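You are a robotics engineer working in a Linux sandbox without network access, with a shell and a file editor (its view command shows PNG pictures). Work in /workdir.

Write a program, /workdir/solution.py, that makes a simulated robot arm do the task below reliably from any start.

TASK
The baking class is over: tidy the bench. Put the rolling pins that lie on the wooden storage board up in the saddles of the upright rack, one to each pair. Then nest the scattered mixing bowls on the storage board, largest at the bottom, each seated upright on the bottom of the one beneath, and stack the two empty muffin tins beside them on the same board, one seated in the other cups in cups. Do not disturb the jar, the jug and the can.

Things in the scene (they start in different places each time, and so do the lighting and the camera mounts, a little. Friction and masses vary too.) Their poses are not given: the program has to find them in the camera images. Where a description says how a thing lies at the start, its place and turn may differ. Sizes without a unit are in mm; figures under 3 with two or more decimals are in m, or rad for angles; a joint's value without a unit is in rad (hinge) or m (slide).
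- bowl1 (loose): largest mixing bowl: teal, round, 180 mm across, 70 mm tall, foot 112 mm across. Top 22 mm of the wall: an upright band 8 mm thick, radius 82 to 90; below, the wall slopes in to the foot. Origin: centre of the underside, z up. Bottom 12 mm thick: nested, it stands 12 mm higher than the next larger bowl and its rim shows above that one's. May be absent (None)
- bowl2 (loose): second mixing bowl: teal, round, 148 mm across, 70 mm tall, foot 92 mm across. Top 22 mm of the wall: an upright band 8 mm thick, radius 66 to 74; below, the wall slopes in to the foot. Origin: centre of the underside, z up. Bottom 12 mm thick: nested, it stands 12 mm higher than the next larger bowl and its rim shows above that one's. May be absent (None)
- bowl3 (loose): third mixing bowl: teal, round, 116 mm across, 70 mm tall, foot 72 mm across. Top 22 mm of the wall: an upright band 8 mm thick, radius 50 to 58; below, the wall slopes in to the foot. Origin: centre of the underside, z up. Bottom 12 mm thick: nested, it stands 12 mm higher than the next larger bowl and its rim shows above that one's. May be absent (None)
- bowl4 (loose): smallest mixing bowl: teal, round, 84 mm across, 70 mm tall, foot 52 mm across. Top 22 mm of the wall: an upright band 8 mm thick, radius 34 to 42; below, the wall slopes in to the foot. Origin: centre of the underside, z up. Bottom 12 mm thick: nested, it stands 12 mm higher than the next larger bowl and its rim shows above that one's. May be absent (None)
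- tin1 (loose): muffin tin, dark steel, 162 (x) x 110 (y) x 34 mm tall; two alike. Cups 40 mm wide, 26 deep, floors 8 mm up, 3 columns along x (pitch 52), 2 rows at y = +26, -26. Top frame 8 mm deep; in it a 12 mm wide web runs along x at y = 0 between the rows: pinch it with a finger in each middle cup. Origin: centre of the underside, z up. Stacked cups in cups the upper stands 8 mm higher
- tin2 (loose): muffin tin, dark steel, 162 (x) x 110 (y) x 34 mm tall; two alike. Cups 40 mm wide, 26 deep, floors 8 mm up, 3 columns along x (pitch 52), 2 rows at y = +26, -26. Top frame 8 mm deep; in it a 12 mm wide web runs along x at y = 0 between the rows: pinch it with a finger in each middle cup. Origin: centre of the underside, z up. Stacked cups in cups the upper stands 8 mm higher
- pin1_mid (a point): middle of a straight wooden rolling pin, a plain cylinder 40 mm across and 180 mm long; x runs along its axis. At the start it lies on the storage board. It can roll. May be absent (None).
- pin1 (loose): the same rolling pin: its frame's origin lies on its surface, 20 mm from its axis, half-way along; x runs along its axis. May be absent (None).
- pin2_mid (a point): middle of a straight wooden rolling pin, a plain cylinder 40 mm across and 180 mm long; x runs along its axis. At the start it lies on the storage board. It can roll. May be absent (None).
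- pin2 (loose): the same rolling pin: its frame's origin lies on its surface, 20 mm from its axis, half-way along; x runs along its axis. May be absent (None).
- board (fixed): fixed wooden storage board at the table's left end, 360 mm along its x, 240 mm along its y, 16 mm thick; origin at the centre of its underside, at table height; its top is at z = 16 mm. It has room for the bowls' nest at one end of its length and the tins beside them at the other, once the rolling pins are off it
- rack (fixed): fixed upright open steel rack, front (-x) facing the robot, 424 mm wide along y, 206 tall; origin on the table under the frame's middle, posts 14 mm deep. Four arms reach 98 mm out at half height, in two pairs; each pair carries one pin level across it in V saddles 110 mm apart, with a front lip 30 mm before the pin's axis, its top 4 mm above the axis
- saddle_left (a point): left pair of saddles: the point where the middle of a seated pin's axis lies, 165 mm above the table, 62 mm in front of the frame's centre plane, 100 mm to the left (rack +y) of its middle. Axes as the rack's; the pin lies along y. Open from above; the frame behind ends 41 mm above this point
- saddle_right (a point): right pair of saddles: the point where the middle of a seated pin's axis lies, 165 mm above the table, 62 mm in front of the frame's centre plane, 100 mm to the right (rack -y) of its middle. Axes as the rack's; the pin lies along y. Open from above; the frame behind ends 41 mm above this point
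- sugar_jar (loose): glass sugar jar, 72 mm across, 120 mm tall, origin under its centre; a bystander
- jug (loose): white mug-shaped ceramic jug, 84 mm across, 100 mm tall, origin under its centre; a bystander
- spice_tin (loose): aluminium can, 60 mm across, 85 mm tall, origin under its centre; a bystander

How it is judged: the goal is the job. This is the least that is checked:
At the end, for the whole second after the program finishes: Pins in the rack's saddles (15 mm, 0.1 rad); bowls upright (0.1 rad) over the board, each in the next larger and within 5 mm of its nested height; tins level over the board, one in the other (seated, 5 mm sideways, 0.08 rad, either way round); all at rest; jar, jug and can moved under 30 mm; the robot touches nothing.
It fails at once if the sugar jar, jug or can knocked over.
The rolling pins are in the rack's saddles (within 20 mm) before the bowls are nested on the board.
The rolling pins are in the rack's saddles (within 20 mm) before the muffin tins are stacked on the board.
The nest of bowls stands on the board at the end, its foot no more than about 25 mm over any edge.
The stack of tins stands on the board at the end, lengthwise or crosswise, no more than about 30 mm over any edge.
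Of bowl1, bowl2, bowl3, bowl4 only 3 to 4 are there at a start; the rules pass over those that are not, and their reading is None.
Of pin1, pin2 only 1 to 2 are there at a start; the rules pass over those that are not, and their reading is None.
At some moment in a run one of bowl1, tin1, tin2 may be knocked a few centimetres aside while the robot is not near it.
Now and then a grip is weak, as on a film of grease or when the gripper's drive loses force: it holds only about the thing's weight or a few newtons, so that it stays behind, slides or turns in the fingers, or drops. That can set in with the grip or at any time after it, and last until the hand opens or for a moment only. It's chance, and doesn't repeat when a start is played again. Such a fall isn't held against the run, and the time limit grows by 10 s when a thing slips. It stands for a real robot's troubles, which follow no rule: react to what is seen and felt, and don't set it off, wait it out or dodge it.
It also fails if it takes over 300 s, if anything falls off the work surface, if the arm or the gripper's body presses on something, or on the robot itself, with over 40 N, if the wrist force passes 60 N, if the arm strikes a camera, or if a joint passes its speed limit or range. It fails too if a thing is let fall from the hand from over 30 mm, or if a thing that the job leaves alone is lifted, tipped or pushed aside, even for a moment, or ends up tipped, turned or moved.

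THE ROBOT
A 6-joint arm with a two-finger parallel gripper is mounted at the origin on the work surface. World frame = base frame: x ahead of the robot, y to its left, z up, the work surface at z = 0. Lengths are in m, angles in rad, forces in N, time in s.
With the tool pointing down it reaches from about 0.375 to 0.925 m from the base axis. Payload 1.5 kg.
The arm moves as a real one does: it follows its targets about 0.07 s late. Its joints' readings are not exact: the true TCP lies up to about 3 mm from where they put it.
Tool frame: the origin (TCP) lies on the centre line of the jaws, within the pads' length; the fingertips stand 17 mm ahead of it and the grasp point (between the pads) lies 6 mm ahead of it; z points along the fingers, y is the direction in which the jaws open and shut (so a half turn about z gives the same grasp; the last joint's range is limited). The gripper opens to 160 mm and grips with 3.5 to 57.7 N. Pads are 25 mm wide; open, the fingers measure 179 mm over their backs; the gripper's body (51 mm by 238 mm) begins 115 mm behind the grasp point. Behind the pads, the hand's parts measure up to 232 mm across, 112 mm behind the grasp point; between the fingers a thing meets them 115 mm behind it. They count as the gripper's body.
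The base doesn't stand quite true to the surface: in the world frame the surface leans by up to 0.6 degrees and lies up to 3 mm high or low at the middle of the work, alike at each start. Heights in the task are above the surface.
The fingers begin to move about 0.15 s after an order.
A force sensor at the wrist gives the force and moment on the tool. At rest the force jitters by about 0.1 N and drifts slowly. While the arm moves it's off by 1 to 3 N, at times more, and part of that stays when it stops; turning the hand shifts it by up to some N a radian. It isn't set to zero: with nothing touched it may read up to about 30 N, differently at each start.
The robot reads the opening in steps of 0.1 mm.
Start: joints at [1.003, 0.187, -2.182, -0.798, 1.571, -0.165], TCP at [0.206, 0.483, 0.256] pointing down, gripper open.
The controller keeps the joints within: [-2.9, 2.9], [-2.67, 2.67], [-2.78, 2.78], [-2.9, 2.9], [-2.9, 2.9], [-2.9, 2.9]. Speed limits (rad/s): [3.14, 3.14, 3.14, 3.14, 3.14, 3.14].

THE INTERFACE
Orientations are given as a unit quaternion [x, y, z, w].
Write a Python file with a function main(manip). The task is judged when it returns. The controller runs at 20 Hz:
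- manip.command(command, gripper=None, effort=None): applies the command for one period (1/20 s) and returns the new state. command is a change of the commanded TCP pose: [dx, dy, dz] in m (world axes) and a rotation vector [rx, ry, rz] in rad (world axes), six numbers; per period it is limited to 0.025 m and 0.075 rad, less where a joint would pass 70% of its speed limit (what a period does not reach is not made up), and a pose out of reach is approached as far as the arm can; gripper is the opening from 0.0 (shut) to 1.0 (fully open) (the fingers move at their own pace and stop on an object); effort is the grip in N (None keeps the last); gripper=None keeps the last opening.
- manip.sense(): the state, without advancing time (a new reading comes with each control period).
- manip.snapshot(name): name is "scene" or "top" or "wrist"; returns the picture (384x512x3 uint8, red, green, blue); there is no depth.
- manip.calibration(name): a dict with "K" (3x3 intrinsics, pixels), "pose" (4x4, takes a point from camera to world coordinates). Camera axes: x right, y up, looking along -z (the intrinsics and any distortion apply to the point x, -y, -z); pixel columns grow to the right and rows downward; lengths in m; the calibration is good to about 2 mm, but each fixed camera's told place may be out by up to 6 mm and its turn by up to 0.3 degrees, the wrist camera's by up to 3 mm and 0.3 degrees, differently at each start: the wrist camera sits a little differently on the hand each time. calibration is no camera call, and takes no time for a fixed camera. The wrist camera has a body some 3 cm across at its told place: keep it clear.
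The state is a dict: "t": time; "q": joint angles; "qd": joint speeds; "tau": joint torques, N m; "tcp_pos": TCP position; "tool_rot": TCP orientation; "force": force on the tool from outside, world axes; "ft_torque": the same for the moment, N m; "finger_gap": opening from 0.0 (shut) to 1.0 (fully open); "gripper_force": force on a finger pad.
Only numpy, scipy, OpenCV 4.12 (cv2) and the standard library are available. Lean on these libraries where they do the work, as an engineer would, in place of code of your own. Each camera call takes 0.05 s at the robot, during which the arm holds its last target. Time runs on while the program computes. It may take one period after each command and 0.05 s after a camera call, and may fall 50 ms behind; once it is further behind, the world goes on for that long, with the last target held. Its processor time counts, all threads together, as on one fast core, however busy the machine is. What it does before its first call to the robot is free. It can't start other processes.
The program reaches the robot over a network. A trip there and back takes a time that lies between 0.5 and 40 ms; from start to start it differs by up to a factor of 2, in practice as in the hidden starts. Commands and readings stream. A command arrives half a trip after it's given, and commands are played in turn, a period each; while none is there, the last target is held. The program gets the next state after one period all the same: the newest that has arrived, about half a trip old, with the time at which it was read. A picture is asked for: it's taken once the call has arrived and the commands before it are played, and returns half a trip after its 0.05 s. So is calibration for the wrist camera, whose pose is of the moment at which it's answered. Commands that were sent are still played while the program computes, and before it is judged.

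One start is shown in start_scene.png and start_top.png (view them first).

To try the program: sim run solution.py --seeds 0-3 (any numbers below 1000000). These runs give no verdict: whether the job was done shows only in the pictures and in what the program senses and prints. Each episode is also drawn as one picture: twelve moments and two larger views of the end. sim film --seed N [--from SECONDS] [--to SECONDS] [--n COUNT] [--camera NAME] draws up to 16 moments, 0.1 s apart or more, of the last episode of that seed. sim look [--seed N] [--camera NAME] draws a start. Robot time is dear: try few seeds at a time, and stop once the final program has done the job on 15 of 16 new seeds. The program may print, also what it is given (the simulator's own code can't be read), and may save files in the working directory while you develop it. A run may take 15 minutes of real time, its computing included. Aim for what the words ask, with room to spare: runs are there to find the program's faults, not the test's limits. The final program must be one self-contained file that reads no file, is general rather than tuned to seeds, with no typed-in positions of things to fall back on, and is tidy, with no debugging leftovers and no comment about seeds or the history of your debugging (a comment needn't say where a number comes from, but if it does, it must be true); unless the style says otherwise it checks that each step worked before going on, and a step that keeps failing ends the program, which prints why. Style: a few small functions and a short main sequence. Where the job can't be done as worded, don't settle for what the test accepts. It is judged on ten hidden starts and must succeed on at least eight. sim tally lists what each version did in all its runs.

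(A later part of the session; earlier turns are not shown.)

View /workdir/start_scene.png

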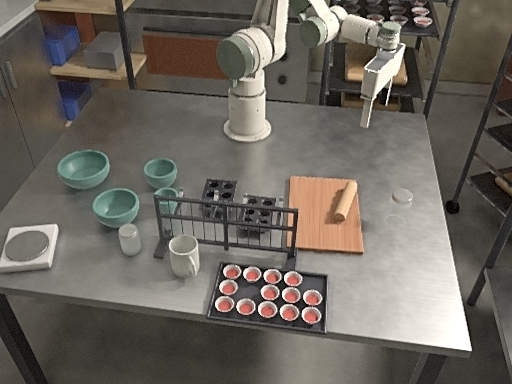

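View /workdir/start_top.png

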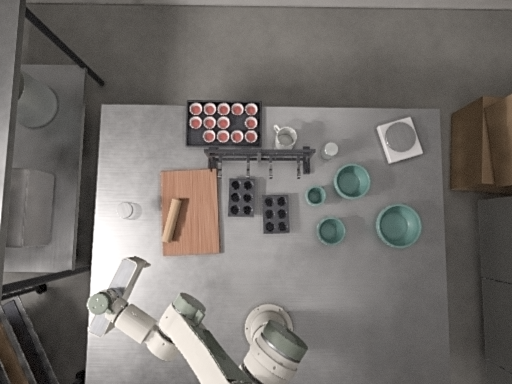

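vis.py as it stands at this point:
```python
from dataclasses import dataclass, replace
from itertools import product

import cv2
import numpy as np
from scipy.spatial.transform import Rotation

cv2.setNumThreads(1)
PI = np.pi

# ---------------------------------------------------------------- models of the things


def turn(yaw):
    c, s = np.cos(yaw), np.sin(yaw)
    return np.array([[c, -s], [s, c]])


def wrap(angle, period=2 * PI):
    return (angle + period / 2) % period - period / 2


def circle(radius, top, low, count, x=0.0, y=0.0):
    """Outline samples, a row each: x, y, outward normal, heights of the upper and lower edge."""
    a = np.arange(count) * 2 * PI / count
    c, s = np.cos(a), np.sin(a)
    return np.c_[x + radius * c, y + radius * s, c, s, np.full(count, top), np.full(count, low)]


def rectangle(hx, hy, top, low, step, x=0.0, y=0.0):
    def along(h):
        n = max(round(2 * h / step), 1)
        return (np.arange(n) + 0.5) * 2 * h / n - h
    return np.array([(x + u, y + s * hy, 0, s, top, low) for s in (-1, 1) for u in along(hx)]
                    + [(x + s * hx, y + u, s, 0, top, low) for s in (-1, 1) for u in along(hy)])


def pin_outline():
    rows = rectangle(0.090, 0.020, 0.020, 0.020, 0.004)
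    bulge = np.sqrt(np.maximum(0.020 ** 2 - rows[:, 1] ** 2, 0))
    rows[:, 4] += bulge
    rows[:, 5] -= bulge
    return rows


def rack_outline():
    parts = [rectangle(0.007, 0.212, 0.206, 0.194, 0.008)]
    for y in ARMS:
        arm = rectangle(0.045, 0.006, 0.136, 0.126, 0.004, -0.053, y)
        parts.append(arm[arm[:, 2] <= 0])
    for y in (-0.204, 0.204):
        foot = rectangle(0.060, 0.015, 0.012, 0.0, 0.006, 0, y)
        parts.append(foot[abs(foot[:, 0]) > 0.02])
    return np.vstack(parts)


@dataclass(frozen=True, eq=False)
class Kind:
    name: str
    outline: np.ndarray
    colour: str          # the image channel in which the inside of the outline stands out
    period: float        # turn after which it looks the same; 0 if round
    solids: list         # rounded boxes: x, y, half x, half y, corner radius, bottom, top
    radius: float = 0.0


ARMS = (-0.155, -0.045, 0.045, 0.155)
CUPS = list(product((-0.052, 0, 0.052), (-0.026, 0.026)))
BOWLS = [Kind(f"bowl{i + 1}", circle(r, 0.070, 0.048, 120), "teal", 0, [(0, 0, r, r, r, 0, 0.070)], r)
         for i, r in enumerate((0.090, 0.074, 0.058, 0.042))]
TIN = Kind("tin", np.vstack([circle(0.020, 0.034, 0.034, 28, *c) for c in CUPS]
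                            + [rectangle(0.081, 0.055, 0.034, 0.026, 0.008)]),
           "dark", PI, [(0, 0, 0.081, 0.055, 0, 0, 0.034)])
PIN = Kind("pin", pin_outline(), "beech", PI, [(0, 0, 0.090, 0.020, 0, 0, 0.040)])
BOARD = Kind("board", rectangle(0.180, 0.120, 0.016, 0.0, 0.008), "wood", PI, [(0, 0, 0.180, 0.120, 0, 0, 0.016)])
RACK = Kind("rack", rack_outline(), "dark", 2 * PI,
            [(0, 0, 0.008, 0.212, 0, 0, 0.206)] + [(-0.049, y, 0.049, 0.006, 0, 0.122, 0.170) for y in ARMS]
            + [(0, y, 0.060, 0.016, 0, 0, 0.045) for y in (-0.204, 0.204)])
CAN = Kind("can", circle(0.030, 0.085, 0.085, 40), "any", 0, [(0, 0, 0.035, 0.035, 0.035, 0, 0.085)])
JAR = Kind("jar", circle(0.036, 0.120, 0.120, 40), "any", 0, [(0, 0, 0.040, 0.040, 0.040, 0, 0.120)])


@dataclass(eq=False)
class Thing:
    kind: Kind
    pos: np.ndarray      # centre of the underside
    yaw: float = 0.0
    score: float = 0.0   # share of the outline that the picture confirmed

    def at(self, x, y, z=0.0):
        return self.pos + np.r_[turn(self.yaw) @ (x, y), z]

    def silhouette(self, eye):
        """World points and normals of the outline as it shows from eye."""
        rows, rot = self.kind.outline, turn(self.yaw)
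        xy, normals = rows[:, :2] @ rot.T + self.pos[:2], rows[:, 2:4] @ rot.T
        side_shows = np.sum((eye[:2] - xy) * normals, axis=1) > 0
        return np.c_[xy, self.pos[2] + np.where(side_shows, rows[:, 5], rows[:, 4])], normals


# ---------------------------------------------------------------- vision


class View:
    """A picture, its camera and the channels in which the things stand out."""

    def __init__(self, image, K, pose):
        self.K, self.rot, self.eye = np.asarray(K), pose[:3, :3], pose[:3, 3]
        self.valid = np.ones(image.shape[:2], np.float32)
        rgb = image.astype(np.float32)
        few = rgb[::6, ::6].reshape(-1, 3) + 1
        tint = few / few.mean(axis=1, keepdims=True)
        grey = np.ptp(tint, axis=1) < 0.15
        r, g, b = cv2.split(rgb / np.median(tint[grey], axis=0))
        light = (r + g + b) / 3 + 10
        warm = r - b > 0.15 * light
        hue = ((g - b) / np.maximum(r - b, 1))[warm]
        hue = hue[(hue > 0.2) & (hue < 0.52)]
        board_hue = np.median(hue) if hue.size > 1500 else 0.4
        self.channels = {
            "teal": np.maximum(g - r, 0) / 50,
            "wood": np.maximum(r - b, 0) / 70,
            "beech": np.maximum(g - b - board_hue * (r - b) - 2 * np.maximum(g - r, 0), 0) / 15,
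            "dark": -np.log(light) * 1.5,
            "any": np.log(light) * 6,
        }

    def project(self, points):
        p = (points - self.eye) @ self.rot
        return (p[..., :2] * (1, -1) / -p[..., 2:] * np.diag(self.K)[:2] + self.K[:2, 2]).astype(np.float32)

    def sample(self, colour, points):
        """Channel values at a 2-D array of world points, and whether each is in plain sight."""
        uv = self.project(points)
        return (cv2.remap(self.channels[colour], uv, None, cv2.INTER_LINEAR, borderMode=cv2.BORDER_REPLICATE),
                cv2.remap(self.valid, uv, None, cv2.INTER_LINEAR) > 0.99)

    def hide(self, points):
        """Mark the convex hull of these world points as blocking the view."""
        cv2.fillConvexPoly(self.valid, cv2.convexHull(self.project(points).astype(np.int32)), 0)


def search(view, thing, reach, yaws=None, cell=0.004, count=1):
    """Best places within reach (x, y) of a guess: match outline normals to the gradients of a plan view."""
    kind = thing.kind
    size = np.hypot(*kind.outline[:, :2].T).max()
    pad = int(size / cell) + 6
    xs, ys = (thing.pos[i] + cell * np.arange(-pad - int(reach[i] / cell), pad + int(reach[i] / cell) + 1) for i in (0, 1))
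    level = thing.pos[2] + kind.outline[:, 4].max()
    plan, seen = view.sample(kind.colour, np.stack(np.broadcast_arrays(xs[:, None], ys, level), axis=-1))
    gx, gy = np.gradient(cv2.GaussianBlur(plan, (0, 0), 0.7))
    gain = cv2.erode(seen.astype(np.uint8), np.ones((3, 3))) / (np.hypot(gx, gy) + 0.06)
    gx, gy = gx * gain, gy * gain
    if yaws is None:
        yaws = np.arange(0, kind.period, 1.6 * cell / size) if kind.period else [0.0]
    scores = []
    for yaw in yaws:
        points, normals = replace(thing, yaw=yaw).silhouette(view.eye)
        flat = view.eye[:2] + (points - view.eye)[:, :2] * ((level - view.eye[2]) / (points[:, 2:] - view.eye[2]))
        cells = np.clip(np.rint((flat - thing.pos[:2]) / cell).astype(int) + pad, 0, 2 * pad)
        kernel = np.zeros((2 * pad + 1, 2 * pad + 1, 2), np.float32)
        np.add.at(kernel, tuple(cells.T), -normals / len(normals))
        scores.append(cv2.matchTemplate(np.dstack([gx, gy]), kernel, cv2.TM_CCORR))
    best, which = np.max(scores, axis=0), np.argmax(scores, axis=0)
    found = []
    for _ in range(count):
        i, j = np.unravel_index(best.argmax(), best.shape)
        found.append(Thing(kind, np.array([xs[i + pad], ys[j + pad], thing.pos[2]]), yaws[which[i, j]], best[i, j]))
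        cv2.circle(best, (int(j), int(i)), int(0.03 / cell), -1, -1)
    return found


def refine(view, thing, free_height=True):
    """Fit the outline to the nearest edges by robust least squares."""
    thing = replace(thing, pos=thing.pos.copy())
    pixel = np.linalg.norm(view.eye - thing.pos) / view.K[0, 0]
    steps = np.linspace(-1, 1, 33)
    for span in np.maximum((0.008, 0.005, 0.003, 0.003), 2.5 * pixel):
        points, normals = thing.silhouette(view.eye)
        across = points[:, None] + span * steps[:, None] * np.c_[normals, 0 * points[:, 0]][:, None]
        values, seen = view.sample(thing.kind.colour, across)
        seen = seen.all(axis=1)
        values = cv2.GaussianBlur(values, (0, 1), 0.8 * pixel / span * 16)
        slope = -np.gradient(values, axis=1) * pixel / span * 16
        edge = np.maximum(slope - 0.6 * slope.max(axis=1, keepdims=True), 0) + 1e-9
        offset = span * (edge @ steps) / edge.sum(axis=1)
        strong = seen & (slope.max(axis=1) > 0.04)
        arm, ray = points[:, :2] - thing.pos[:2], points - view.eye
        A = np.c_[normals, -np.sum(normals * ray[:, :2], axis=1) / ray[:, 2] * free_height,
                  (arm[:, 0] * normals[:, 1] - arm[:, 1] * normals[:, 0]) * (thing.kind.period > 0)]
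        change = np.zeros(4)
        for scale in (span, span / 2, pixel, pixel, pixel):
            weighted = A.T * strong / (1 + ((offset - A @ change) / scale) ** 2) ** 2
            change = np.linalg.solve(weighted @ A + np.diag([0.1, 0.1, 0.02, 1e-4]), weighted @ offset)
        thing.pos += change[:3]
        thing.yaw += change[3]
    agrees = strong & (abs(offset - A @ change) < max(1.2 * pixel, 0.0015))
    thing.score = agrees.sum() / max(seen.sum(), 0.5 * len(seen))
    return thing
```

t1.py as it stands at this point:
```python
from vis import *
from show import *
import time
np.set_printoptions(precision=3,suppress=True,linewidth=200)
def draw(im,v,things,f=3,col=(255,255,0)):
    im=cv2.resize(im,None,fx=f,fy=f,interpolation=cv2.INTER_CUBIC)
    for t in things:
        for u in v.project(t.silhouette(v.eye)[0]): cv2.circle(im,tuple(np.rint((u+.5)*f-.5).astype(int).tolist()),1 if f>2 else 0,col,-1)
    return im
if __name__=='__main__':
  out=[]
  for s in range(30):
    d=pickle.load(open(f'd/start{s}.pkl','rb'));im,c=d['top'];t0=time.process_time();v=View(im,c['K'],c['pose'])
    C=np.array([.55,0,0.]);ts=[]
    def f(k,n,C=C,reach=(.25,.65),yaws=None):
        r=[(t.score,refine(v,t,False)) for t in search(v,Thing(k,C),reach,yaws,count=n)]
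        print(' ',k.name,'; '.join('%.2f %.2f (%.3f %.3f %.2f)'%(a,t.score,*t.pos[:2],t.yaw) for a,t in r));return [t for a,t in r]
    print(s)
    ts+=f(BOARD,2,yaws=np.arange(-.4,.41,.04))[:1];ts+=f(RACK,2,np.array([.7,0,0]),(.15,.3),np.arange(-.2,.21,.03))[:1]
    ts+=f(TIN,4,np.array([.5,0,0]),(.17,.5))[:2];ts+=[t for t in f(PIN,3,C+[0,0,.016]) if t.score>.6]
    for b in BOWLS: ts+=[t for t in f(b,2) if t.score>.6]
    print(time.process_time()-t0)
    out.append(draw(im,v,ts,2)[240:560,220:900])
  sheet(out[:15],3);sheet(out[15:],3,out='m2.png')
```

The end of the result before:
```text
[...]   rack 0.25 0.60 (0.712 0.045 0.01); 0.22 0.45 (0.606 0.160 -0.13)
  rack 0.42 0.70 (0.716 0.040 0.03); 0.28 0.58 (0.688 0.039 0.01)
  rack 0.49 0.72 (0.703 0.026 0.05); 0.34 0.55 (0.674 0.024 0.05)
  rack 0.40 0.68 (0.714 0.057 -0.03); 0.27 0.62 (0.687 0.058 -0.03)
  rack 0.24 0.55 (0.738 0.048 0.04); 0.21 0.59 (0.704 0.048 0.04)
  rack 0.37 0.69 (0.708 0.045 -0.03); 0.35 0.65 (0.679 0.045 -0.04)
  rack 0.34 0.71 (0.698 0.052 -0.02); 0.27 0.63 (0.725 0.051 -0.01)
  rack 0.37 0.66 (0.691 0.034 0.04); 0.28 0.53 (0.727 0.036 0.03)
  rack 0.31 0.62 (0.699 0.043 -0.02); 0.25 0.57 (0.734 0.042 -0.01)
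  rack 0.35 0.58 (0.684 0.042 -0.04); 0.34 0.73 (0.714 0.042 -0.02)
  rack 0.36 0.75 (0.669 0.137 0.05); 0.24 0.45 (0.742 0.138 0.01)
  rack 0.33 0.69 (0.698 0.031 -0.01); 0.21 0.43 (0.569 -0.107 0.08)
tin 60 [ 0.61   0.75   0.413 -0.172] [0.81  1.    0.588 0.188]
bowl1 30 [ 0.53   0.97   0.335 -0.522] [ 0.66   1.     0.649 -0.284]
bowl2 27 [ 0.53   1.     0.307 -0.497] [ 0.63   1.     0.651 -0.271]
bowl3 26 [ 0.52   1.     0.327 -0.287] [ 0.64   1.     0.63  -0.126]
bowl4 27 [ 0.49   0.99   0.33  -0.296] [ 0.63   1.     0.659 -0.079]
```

```bash
cd /workdir; python3 - <<'E'
s=open('vis.py').read()
s=s.replace('''    parts = [rectangle(0.007, 0.212, 0.206, 0.194, 0.008)]
''','''    parts = [rectangle(0.007, 0.212, 0.206, 0.194, 0.008)]
    for top in (0.136, 0.034):
        rail = rectangle(0.006, 0.190, top, top - 0.012, 0.008)
        parts.append(rail[rail[:, 2] < 0])
''')
a=s.index('        warm = r - b');b=s.index('        self.channels')
s=s[:a]+'''        hue = (g - b) / np.maximum(r - b, 1)
        warm = np.clip((r - b) / light * 8 - 1, 0, 1)
'''+s[b:]
s=s.replace('''np.maximum(g - b - board_hue * (r - b) - 2 * np.maximum(g - r, 0), 0) / 15,''','''np.clip((hue - board_hue - 0.02) * 10, 0, 2) * warm,
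            "hue": hue,''').replace("def __init__(self, image, K, pose):","def __init__(self, image, K, pose, board_hue=0.4):")
open('vis.py','w').write(s)
s=open('t1.py').read()
s=s.replace(";ts+=f(RACK",";v=View(im,c['K'],c['pose'],bh(v,ts[0]));ts+=f(RACK").replace("if __name__","""def bh(v,b): return np.percentile(v.sample('hue',np.array([[b.at(x,y,.016) for x in np.linspace(-.16,.16,15)] for y in np.linspace(-.1,.1,10)]))[0],40)
if __name__""")
s=s.replace("ts+=f(TIN,4,np.array([.5,0,0]),(.17,.5))[:2];","").replace("    for b in BOWLS","    for b in []").replace("C+[0,0,.016])","ts[0].pos+[0,0,.016],(.2,.15))").replace("t.score>.6]\n    for b","t.score>.8]\n    for b")
open('t1.py','w').write(s)
E
python3 t1.py | grep -E "pin|rack" | paste - -
```

View /workdir/m2.png

```text
  rack 0.33 0.73 (0.719 0.049 0.01); 0.25 0.48 (0.682 0.048 0.01)	  pin 0.68 0.95 (0.589 0.324 2.77); 0.49 0.85 (0.601 0.319 2.78); 0.49 0.71 (0.563 0.334 2.77)
  rack 0.27 0.68 (0.698 0.048 -0.01); 0.18 0.50 (0.699 0.091 -0.01)	  pin 0.78 1.00 (0.504 0.379 0.47); 0.58 0.93 (0.513 0.383 0.47); 0.56 0.70 (0.473 0.363 0.47)
  rack 0.30 0.72 (0.723 0.044 0.00); 0.27 0.55 (0.686 0.044 0.00)	  pin 0.71 1.00 (0.421 0.323 0.32); 0.53 0.73 (0.451 0.333 0.32); 0.53 0.75 (0.395 0.315 0.31)
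  rack 0.39 0.72 (0.710 0.045 0.03); 0.26 0.56 (0.681 0.043 0.00)	  pin 0.78 1.00 (0.469 0.332 2.71); 0.57 0.70 (0.502 0.317 2.72); 0.56 0.75 (0.442 0.345 2.71)
  rack 0.35 0.64 (0.690 0.041 -0.04); 0.24 0.51 (0.685 -0.069 -0.07)	  pin 0.75 0.98 (0.558 0.277 3.08); 0.56 0.71 (0.521 0.279 3.08); 0.54 0.79 (0.583 0.276 3.09)
  rack 0.29 0.70 (0.700 0.037 -0.05); 0.23 0.53 (0.665 0.039 -0.06)	  pin 0.84 1.00 (0.544 0.364 0.56); 0.63 0.85 (0.555 0.371 0.56); 0.60 0.82 (0.527 0.353 0.56)
  rack 0.38 0.74 (0.711 0.040 0.01); 0.28 0.46 (0.679 0.039 0.01)	  pin 0.67 0.94 (0.469 0.353 0.50); 0.47 0.62 (0.499 0.369 0.50); 0.47 0.63 (0.440 0.336 0.50)
  rack 0.36 0.71 (0.714 0.035 0.02); 0.26 0.56 (0.679 0.034 0.00)	  pin 0.77 1.00 (0.562 0.319 1.81); 0.73 0.97 (0.389 0.366 0.23); 0.58 0.75 (0.569 0.291 1.81)
  rack 0.43 0.77 (0.714 0.032 -0.02); 0.30 0.51 (0.681 0.033 -0.02)	  pin 0.68 0.88 (0.383 0.360 3.05); 0.50 0.69 (0.418 0.357 3.05); 0.48 0.85 (0.378 0.360 3.05)
  rack 0.37 0.76 (0.720 0.050 0.04); 0.26 0.57 (0.758 0.052 0.04)	  pin 0.56 0.95 (0.466 0.328 2.34); 0.44 0.75 (0.453 0.342 2.33); 0.42 0.77 (0.478 0.316 2.35)
  rack 0.35 0.68 (0.708 0.036 0.03); 0.22 0.49 (0.679 0.032 -0.09)	  pin 0.75 0.99 (0.514 0.410 0.03); 0.55 0.84 (0.531 0.410 0.03); 0.53 0.67 (0.474 0.408 0.06)
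  rack 0.31 0.64 (0.687 0.049 0.00); 0.22 0.64 (0.663 0.048 -0.04)	  pin 0.70 1.00 (0.439 0.328 0.97); 0.53 0.72 (0.421 0.302 0.97); 0.52 0.72 (0.457 0.355 0.98)
  rack 0.27 0.58 (0.695 0.052 -0.01); 0.17 0.32 (0.830 0.018 -0.03)	  pin 0.66 0.99 (0.469 0.343 2.63); 0.50 0.74 (0.492 0.330 2.65); 0.47 0.75 (0.446 0.356 2.62)
  rack 0.32 0.64 (0.720 0.054 -0.01); 0.25 0.52 (0.689 0.055 -0.04)	  pin 0.72 1.00 (0.565 0.269 2.87); 0.53 0.75 (0.533 0.278 2.87); 0.52 0.73 (0.594 0.261 2.88)
  rack 0.32 0.69 (0.698 0.053 -0.03); 0.22 0.56 (0.667 0.054 -0.05)	  pin 0.79 1.00 (0.572 0.362 2.13); 0.58 0.81 (0.562 0.378 2.13); 0.56 0.85 (0.579 0.350 2.13)
  rack 0.46 0.85 (0.709 0.037 -0.02); 0.27 0.59 (0.684 0.036 -0.06)	  pin 0.75 1.00 (0.455 0.422 2.82); 0.55 0.71 (0.419 0.434 2.83); 0.54 0.74 (0.479 0.414 2.82)
  rack 0.32 0.72 (0.706 0.025 0.03); 0.26 0.56 (0.670 0.024 0.03)	  pin 0.79 1.00 (0.527 0.329 0.72); 0.77 0.96 (0.383 0.366 0.12); 0.59 0.90 (0.536 0.337 0.71)
  rack 0.29 0.66 (0.695 0.044 0.01); 0.22 0.51 (0.730 0.045 0.01)	  pin 0.77 1.00 (0.565 0.383 2.94); 0.75 0.97 (0.428 0.319 3.02); 0.57 0.75 (0.589 0.378 2.95)
  rack 0.26 0.68 (0.715 0.045 0.01); 0.23 0.51 (0.680 0.045 0.00)	  pin 0.78 0.95 (0.586 0.373 2.69); 0.57 0.96 (0.577 0.377 2.69); 0.54 0.83 (0.594 0.369 2.69)
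  rack 0.38 0.74 (0.722 0.040 0.01); 0.35 0.57 (0.688 0.039 0.00)	  pin 0.65 0.95 (0.580 0.379 0.10); 0.49 0.73 (0.553 0.376 0.10); 0.47 0.83 (0.594 0.380 0.11)
  rack 0.42 0.75 (0.706 0.026 0.05); 0.26 0.53 (0.677 0.023 0.03)	  pin 0.81 1.00 (0.460 0.390 0.40); 0.57 0.83 (0.475 0.396 0.40); 0.57 0.93 (0.453 0.387 0.40)
  rack 0.37 0.72 (0.717 0.056 -0.04); 0.28 0.53 (0.688 0.058 -0.03)	  pin 0.69 0.88 (0.590 0.351 0.05); 0.64 0.98 (0.433 0.407 0.23); 0.51 0.71 (0.629 0.352 0.05)
  rack 0.30 0.68 (0.708 0.047 0.03); 0.21 0.51 (0.745 0.049 0.05)	  pin 0.82 1.00 (0.468 0.403 2.98); 0.82 1.00 (0.387 0.346 2.84); 0.60 0.85 (0.485 0.401 2.98)
  rack 0.35 0.73 (0.710 0.044 -0.03); 0.25 0.56 (0.681 0.045 -0.05)	  pin 0.80 0.99 (0.547 0.378 2.74); 0.59 0.95 (0.556 0.375 2.74); 0.56 0.67 (0.516 0.392 2.74)
  rack 0.34 0.74 (0.705 0.050 -0.05); 0.27 0.54 (0.684 0.050 -0.06)	  pin 0.79 0.99 (0.394 0.373 3.07); 0.77 0.95 (0.565 0.342 0.09); 0.58 0.76 (0.459 0.360 2.88)
  rack 0.38 0.73 (0.694 0.034 0.03); 0.24 0.48 (0.660 0.033 0.03)	  pin 0.65 0.96 (0.371 0.334 0.27); 0.60 0.76 (0.553 0.353 -0.03); 0.57 0.84 (0.519 0.353 3.14)
  rack 0.30 0.60 (0.700 0.043 -0.01); 0.22 0.50 (0.696 -0.068 -0.07)	  pin 0.77 1.00 (0.398 0.357 0.72); 0.72 0.96 (0.576 0.359 3.02); 0.56 0.81 (0.385 0.347 0.72)
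  rack 0.38 0.77 (0.718 0.041 -0.03); 0.31 0.53 (0.684 0.042 -0.05)	  pin 0.77 0.95 (0.586 0.360 3.00); 0.77 0.97 (0.405 0.368 2.87); 0.59 0.86 (0.514 0.361 0.06)
  rack 0.35 0.74 (0.671 0.137 0.05); 0.25 0.53 (0.651 0.134 0.00)	  pin 0.74 0.92 (0.551 0.440 2.89); 0.73 0.99 (0.395 0.462 0.50); 0.60 0.79 (0.504 0.454 2.85)
  rack 0.32 0.69 (0.701 0.031 -0.01); 0.21 0.46 (0.689 -0.113 0.02)	  pin 0.63 0.87 (0.574 0.367 2.86); 0.62 0.91 (0.372 0.354 0.04); 0.47 0.70 (0.601 0.360 2.86)
```

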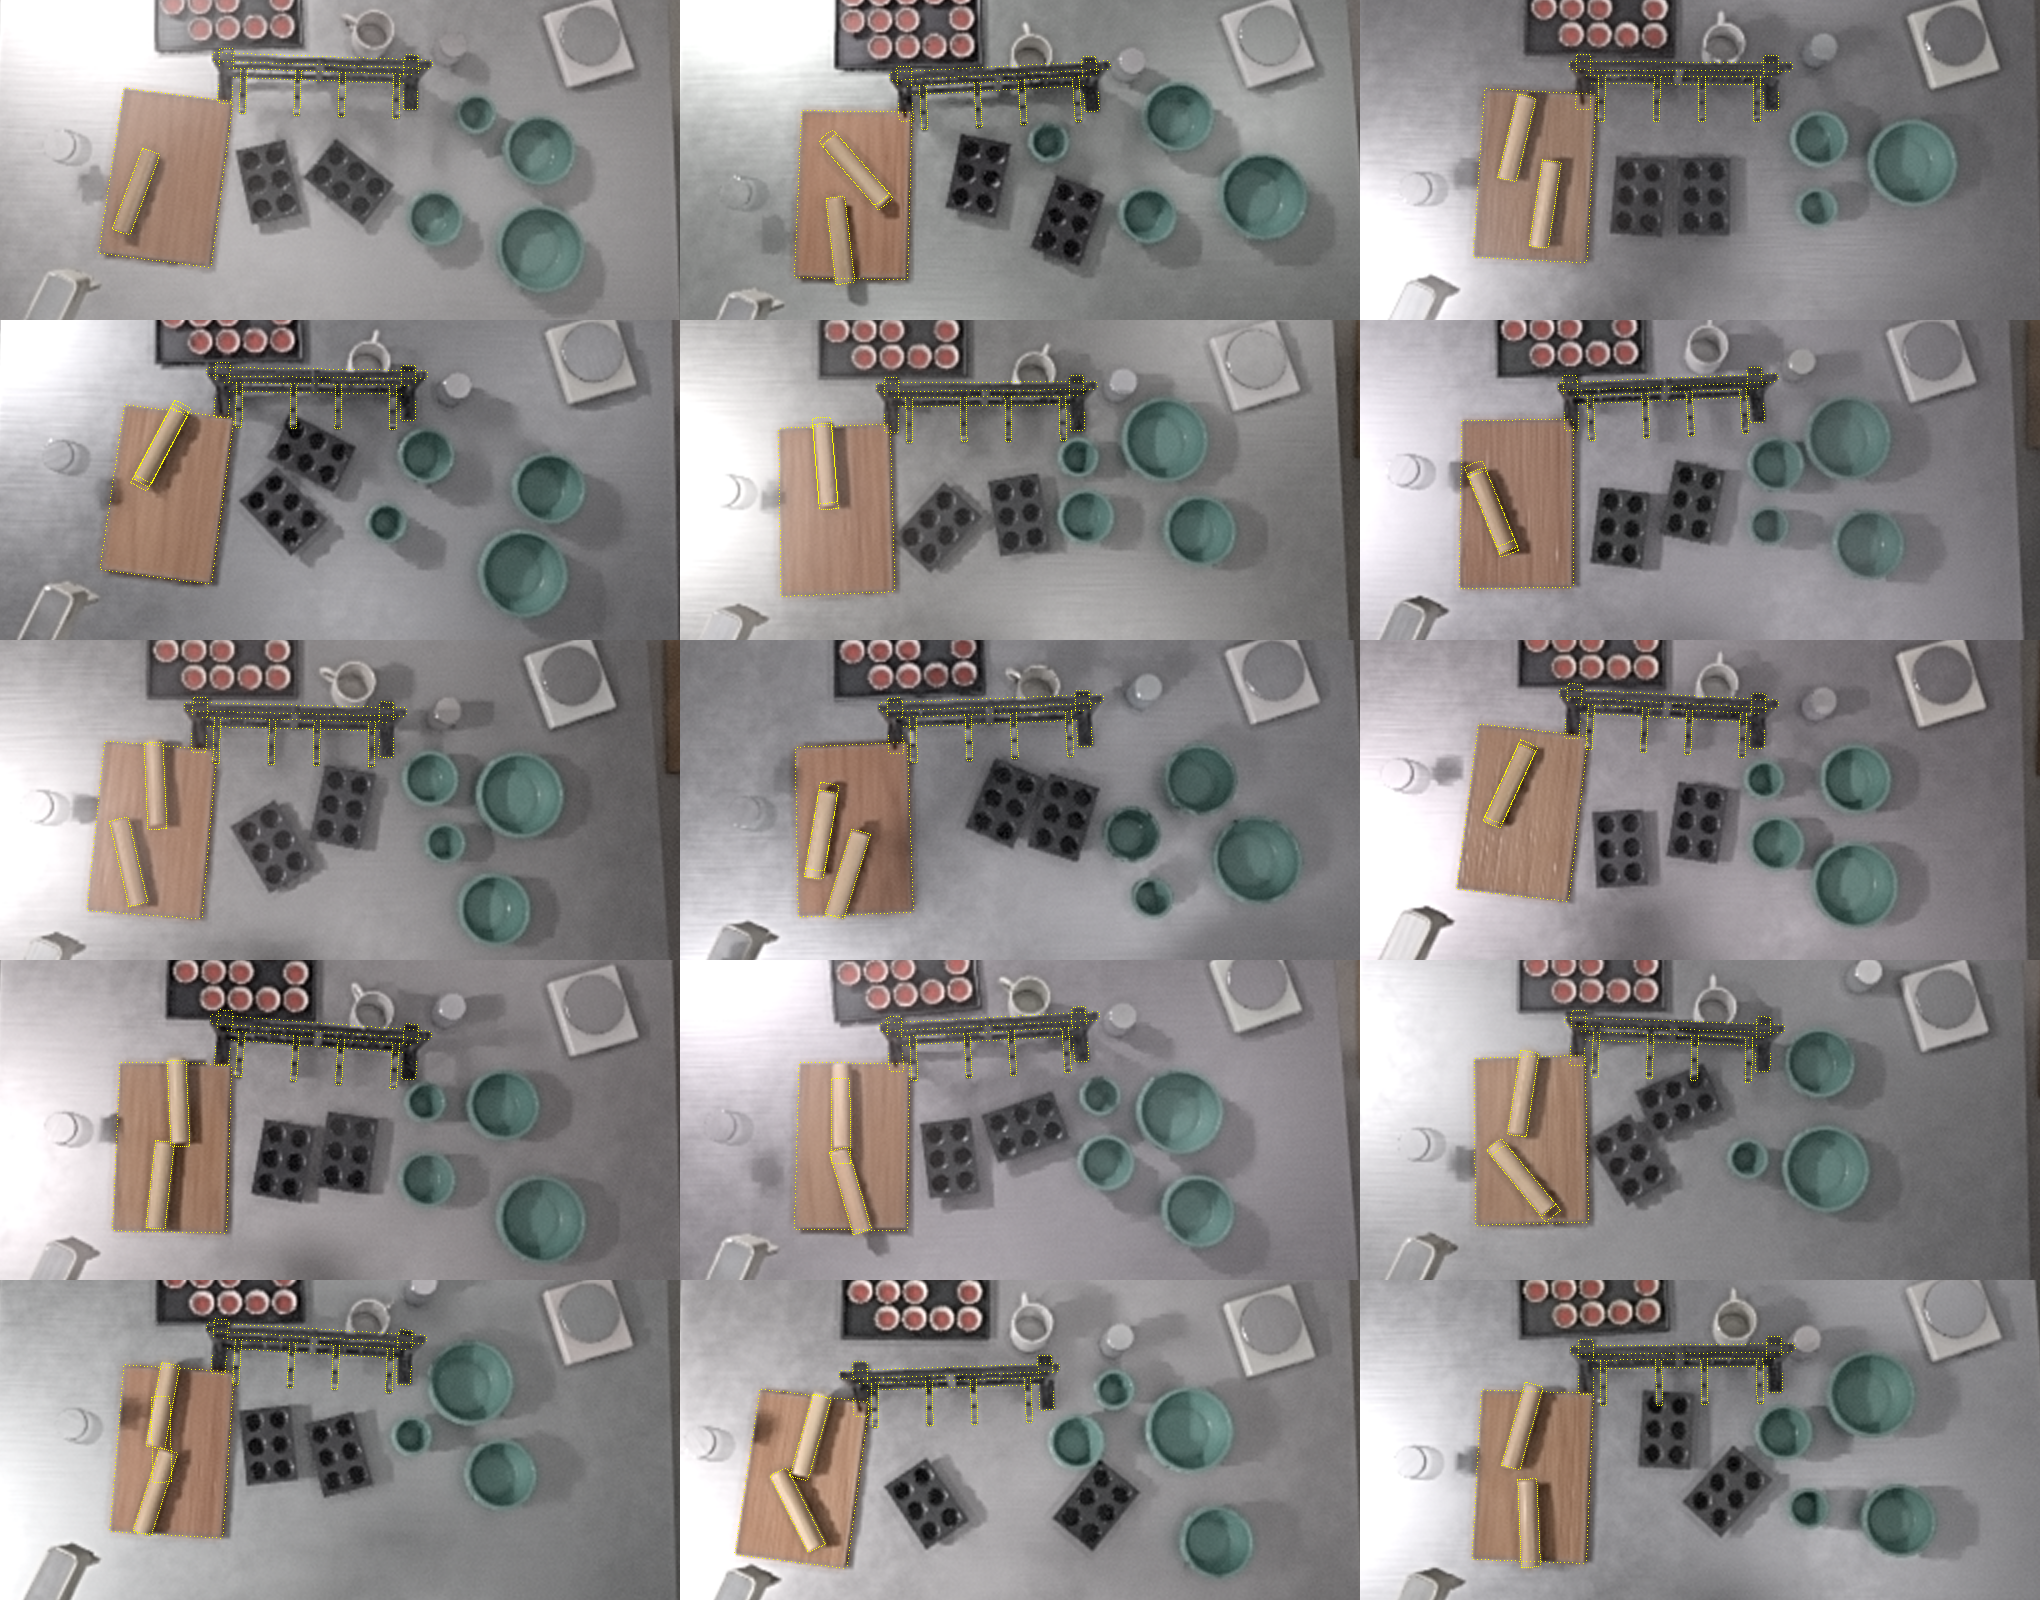

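```bash
cd /workdir; cat > t3.py <<'E'
from t1 import *
def round_map(v,xs,ys,r,h):
    plan,seen=v.sample('any',np.stack(np.broadcast_arrays(xs[:,None],ys,h),-1))
    gx,gy=np.gradient(cv2.GaussianBlur(plan,(0,0),.7));g=gx+1j*gy;g=g*g/(abs(g)+1e-6)/(abs(g)+.06)
    n=int(r/.003)+3;k=np.arange(-n,n+1)*.003;z=k[:,None]+1j*k+1e-9;w=np.exp(-((abs(z)-r)/.003)**2);w=w/w.sum()*(z/abs(z))**2
    return cv2.filter2D(g.real.astype('f'),-1,w.real)+cv2.filter2D(g.imag.astype('f'),-1,w.imag)
out=[]
for s in range(30):
    d=pickle.load(open(f'd/start{s}.pkl','rb'));vs=[View(d[n][0],d[n][1]['K'],d[n][1]['pose']) for n in ('top','scene')]
    xs=np.arange(.25,.95,.003);ys=np.arange(-.75,.85,.003);ts=[];o=[]
    for K,r,h in ((CAN,.03,.085),(JAR,.036,.12)):
        ms=[round_map(v,xs,ys,r,h) for v in vs]
        m=np.minimum(ms[0],cv2.dilate(ms[1],np.ones((9,5))))+ms[0]*.3
        for k in range(2):
            i,j=np.unravel_index(m.argmax(),m.shape);o.append('%.2f (%.3f %.3f)'%(m[i,j],xs[i],ys[j]));cv2.circle(m,(int(j),int(i)),12,-1,-1)
            if k==0: ts.append(Thing(K,np.array([xs[i],ys[j],0])))
    print(s,*o)
    out.append(draw(d['top'][0],vs[0],ts,1.2)[120:320,100:500])
sheet(out,5)
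E
python3 t3.py
```

View /workdir/m.png

```text
0 1.03 (0.433 -0.189) 0.76 (0.853 0.114) 0.67 (0.760 -0.033) 0.58 (0.580 -0.258)
1 0.73 (0.910 0.357) 0.73 (0.484 -0.222) 0.56 (0.904 0.114) 0.50 (0.907 0.351)
2 0.78 (0.928 0.105) 0.75 (0.913 0.339) 0.72 (0.781 -0.042) 0.57 (0.913 0.096)
3 0.84 (0.859 0.108) 0.83 (0.922 0.111) 0.76 (0.775 -0.072) 0.61 (0.913 0.105)
4 0.84 (0.850 0.096) 0.83 (0.913 0.093) 0.95 (0.790 -0.021) 0.57 (0.895 0.087)
5 0.88 (0.505 -0.204) 0.82 (0.907 0.324) 0.79 (0.763 -0.042) 0.58 (0.643 -0.267)
6 0.80 (0.868 0.114) 0.79 (0.760 -0.255) 0.55 (0.775 -0.069) 0.53 (0.922 0.114)
7 0.74 (0.856 0.102) 0.70 (0.925 0.339) 0.81 (0.772 -0.045) 0.49 (0.658 -0.144)
8 0.78 (0.859 0.096) 0.69 (0.919 0.330) 0.59 (0.778 0.090) 0.53 (0.904 0.087)
9 0.80 (0.928 0.318) 0.77 (0.766 -0.261) 0.83 (0.781 -0.045) 0.52 (0.568 0.105)
10 0.87 (0.772 -0.234) 0.80 (0.913 0.348) 0.67 (0.805 -0.075) 0.55 (0.913 0.111)
11 0.87 (0.469 -0.255) 0.79 (0.904 0.330) 0.62 (0.892 0.084) 0.59 (0.766 -0.057)
12 0.81 (0.844 0.093) 0.79 (0.904 0.327) 0.62 (0.796 -0.024) 0.57 (0.895 0.084)
13 0.80 (0.931 0.354) 0.78 (0.868 0.114) 0.91 (0.790 -0.030) 0.54 (0.916 0.108)
14 0.86 (0.901 0.348) 0.80 (0.841 0.111) 0.75 (0.778 -0.063) 0.65 (0.898 0.108)
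15 0.85 (0.637 -0.288) 0.78 (0.865 0.120) 0.65 (0.802 -0.072) 0.64 (0.913 0.111)
16 0.66 (0.766 -0.045) 0.65 (0.910 0.339) 0.48 (0.574 -0.081) 0.46 (0.769 0.084)
17 0.78 (0.841 0.096) 0.75 (0.901 0.333) 0.63 (0.760 0.087) 0.60 (0.886 0.087)
18 0.77 (0.919 0.357) 0.75 (0.868 0.120) 0.67 (0.916 0.114) 0.56 (0.772 -0.060)
19 0.81 (0.925 0.351) 0.77 (0.931 0.120) 0.74 (0.769 -0.066) 0.52 (0.910 0.111)
20 0.84 (0.436 -0.183) 0.80 (0.904 0.351) 0.71 (0.901 0.105) 0.64 (0.808 -0.060)
21 0.88 (0.460 -0.246) 0.87 (0.931 0.087) 0.95 (0.790 -0.072) 0.56 (0.910 0.078)
22 0.90 (0.331 -0.270) 0.88 (0.763 -0.279) 0.51 (0.769 -0.048) 0.51 (0.835 0.336)
23 0.81 (0.736 -0.285) 0.81 (0.859 0.093) 0.70 (0.769 -0.057) 0.53 (0.907 0.093)
24 0.87 (0.778 -0.228) 0.79 (0.844 0.102) 0.68 (0.892 0.090) 0.59 (0.763 0.210)
25 0.80 (0.892 0.333) 0.76 (0.847 0.096) 0.66 (0.769 -0.054) 0.63 (0.895 0.087)
26 0.79 (0.910 0.336) 0.66 (0.853 0.102) 0.64 (0.904 0.096) 0.47 (0.772 0.156)
27 0.83 (0.859 -0.186) 0.74 (0.865 0.111) 0.62 (0.922 0.111) 0.56 (0.787 0.099)
28 0.88 (0.658 -0.201) 0.85 (0.769 -0.213) 0.70 (0.793 -0.030) 0.56 (0.910 0.102)
29 0.84 (0.403 -0.213) 0.76 (0.739 -0.228) 0.64 (0.913 0.090) 0.56 (0.784 -0.081)
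```

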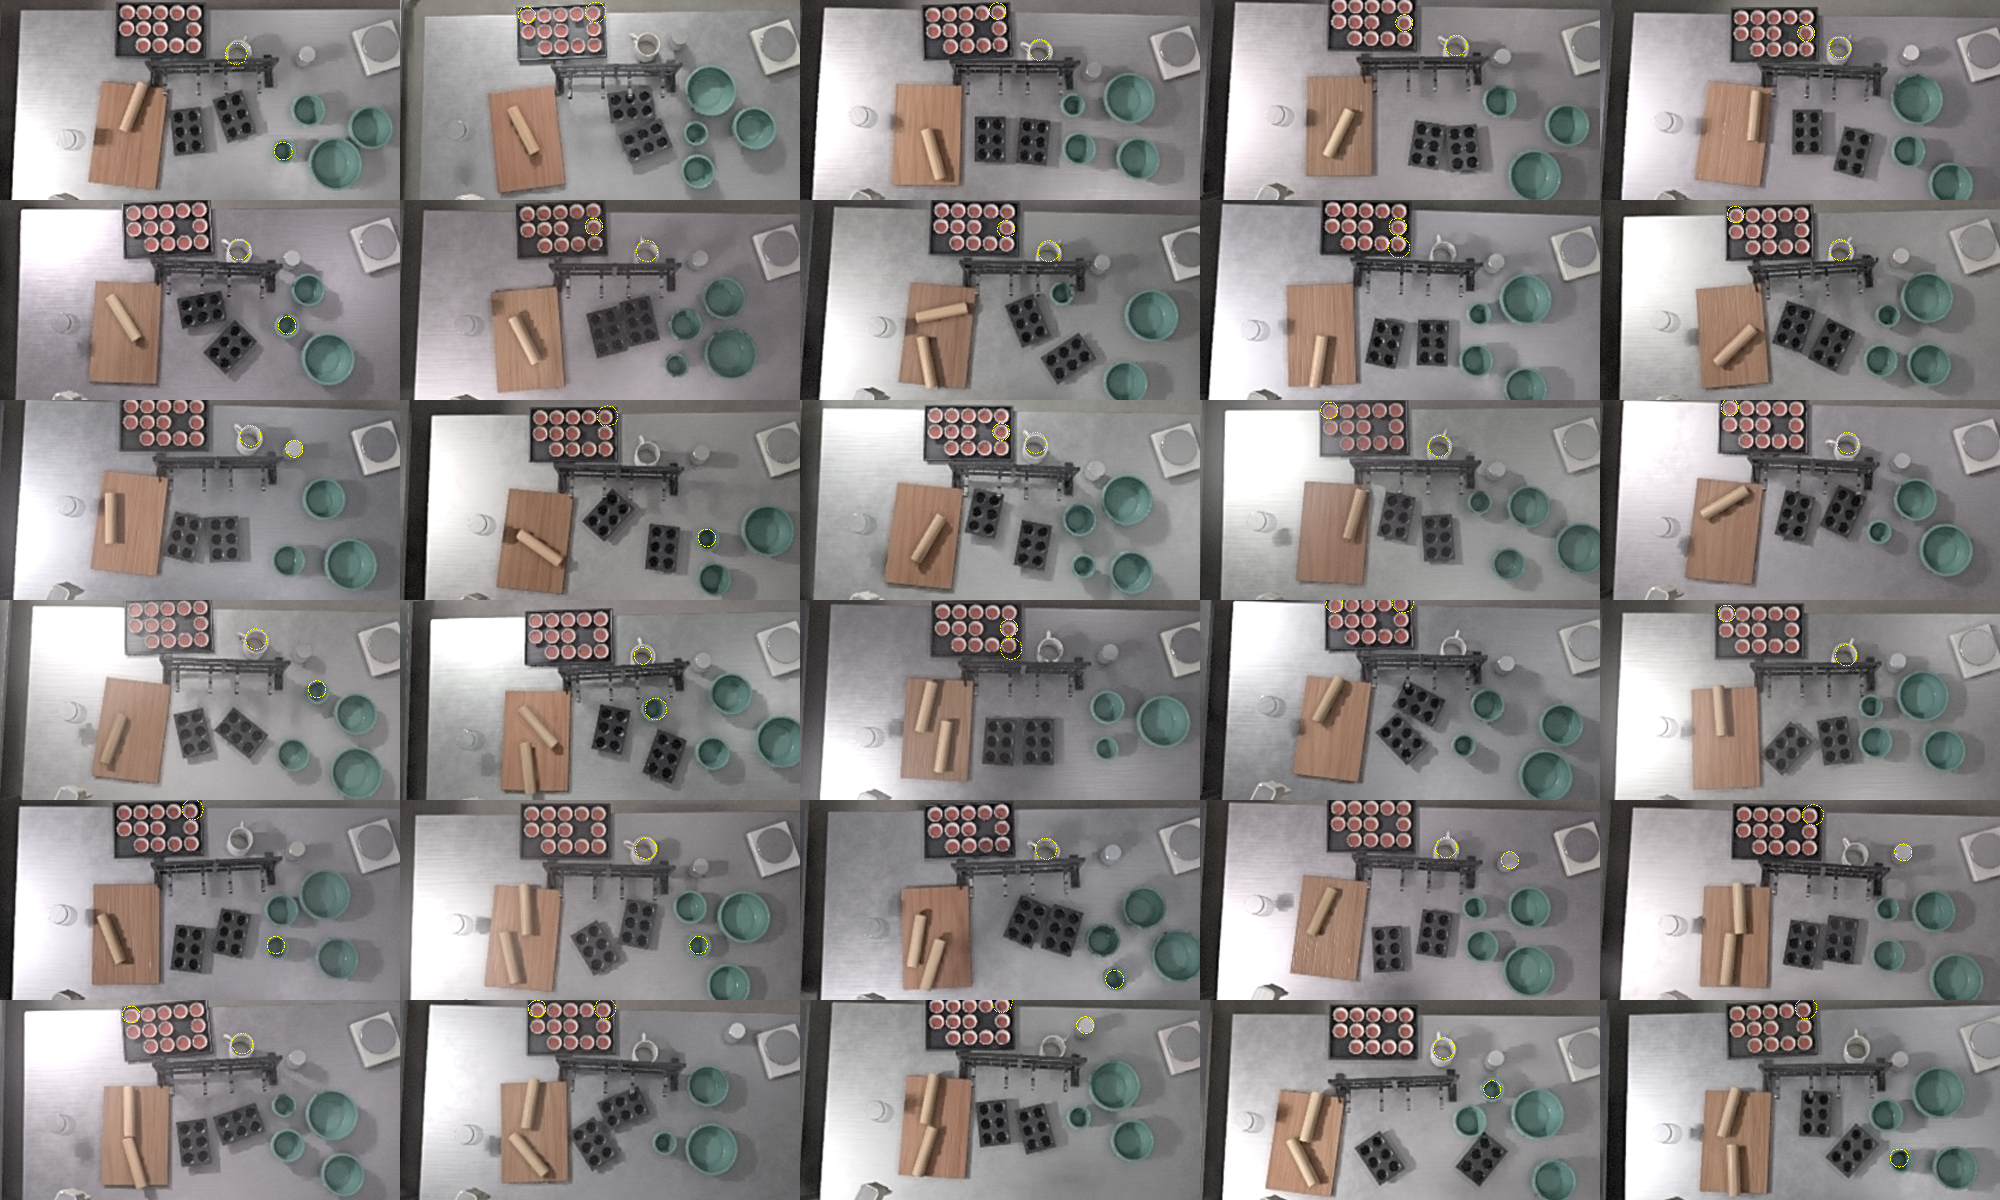

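```bash
cd /workdir; cat > t3.py <<'E'
from t1 import *
out=[]
for s in range(30):
    d=pickle.load(open(f'd/start{s}.pkl','rb'));v=View(d['top'][0],d['top'][1]['K'],d['top'][1]['pose'])
    c=search(v,Thing(CAN,np.array([.7,-.35,0])),(.2,.22),count=8)
    c=[t for t in c if v.sample('teal',t.at(0,0,.07)[None,None])[0][0,0]<.15]
    print(s,*['%.2f (%.3f %.3f)'%(t.score,*t.pos[:2]) for t in c[:3]])
    out.append(draw(d['top'][0],v,c[:1],1.6)[160:360,400:720])
sheet(out,6)
E
python3 t3.py
```

View /workdir/m.png

```text
0 0.87 (0.764 -0.282) 0.62 (0.500 -0.366) 0.54 (0.720 -0.502)
1 0.79 (0.672 -0.186) 0.62 (0.708 -0.490) 0.62 (0.752 -0.134)
2 0.82 (0.720 -0.238) 0.67 (0.644 -0.230) 0.64 (0.720 -0.502)
3 0.91 (0.748 -0.238) 0.66 (0.668 -0.250) 0.62 (0.720 -0.506)
4 0.91 (0.784 -0.274) 0.59 (0.712 -0.494) 0.57 (0.724 -0.214)
5 0.65 (0.668 -0.202) 0.64 (0.512 -0.286) 0.53 (0.712 -0.498)
6 0.83 (0.760 -0.258) 0.61 (0.716 -0.506) 0.53 (0.772 -0.186)
7 0.87 (0.744 -0.234) 0.67 (0.720 -0.502) 0.47 (0.652 -0.246)
8 0.83 (0.748 -0.250) 0.62 (0.620 -0.206) 0.61 (0.716 -0.506)
9 0.89 (0.764 -0.262) 0.57 (0.620 -0.214) 0.53 (0.720 -0.502)
10 0.92 (0.772 -0.234) 0.65 (0.716 -0.498) 0.51 (0.696 -0.198)
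11 0.79 (0.768 -0.246) 0.62 (0.712 -0.502) 0.52 (0.680 -0.202)
12 0.72 (0.716 -0.242) 0.54 (0.636 -0.238) 0.50 (0.716 -0.494)
13 0.80 (0.712 -0.234) 0.61 (0.628 -0.238) 0.45 (0.728 -0.498)
14 0.87 (0.728 -0.258) 0.61 (0.544 -0.178) 0.60 (0.716 -0.498)
15 0.64 (0.696 -0.206) 0.61 (0.716 -0.498) 0.60 (0.676 -0.238)
16 0.83 (0.744 -0.254) 0.56 (0.576 -0.498) 0.50 (0.508 -0.318)
17 0.87 (0.764 -0.254) 0.65 (0.708 -0.494) 0.56 (0.508 -0.298)
18 0.87 (0.720 -0.250) 0.57 (0.648 -0.202) 0.49 (0.544 -0.354)
19 0.88 (0.756 -0.250) 0.63 (0.668 -0.202) 0.54 (0.536 -0.470)
20 0.84 (0.772 -0.262) 0.61 (0.716 -0.510) 0.55 (0.640 -0.250)
21 0.84 (0.732 -0.266) 0.67 (0.664 -0.182) 0.63 (0.720 -0.494)
22 0.88 (0.764 -0.278) 0.65 (0.776 -0.190) 0.62 (0.528 -0.474)
23 0.87 (0.736 -0.286) 0.64 (0.716 -0.502) 0.59 (0.644 -0.198)
24 0.90 (0.780 -0.226) 0.63 (0.712 -0.490) 0.61 (0.652 -0.202)
25 0.85 (0.724 -0.250) 0.56 (0.712 -0.498) 0.54 (0.620 -0.198)
26 0.92 (0.844 -0.370) 0.65 (0.708 -0.498) 0.50 (0.524 -0.366)
27 0.89 (0.856 -0.190) 0.62 (0.720 -0.506) 0.55 (0.604 -0.150)
28 0.88 (0.768 -0.214) 0.63 (0.716 -0.498) 0.58 (0.632 -0.150)
29 0.88 (0.740 -0.226) 0.58 (0.660 -0.234) 0.56 (0.620 -0.214)
```

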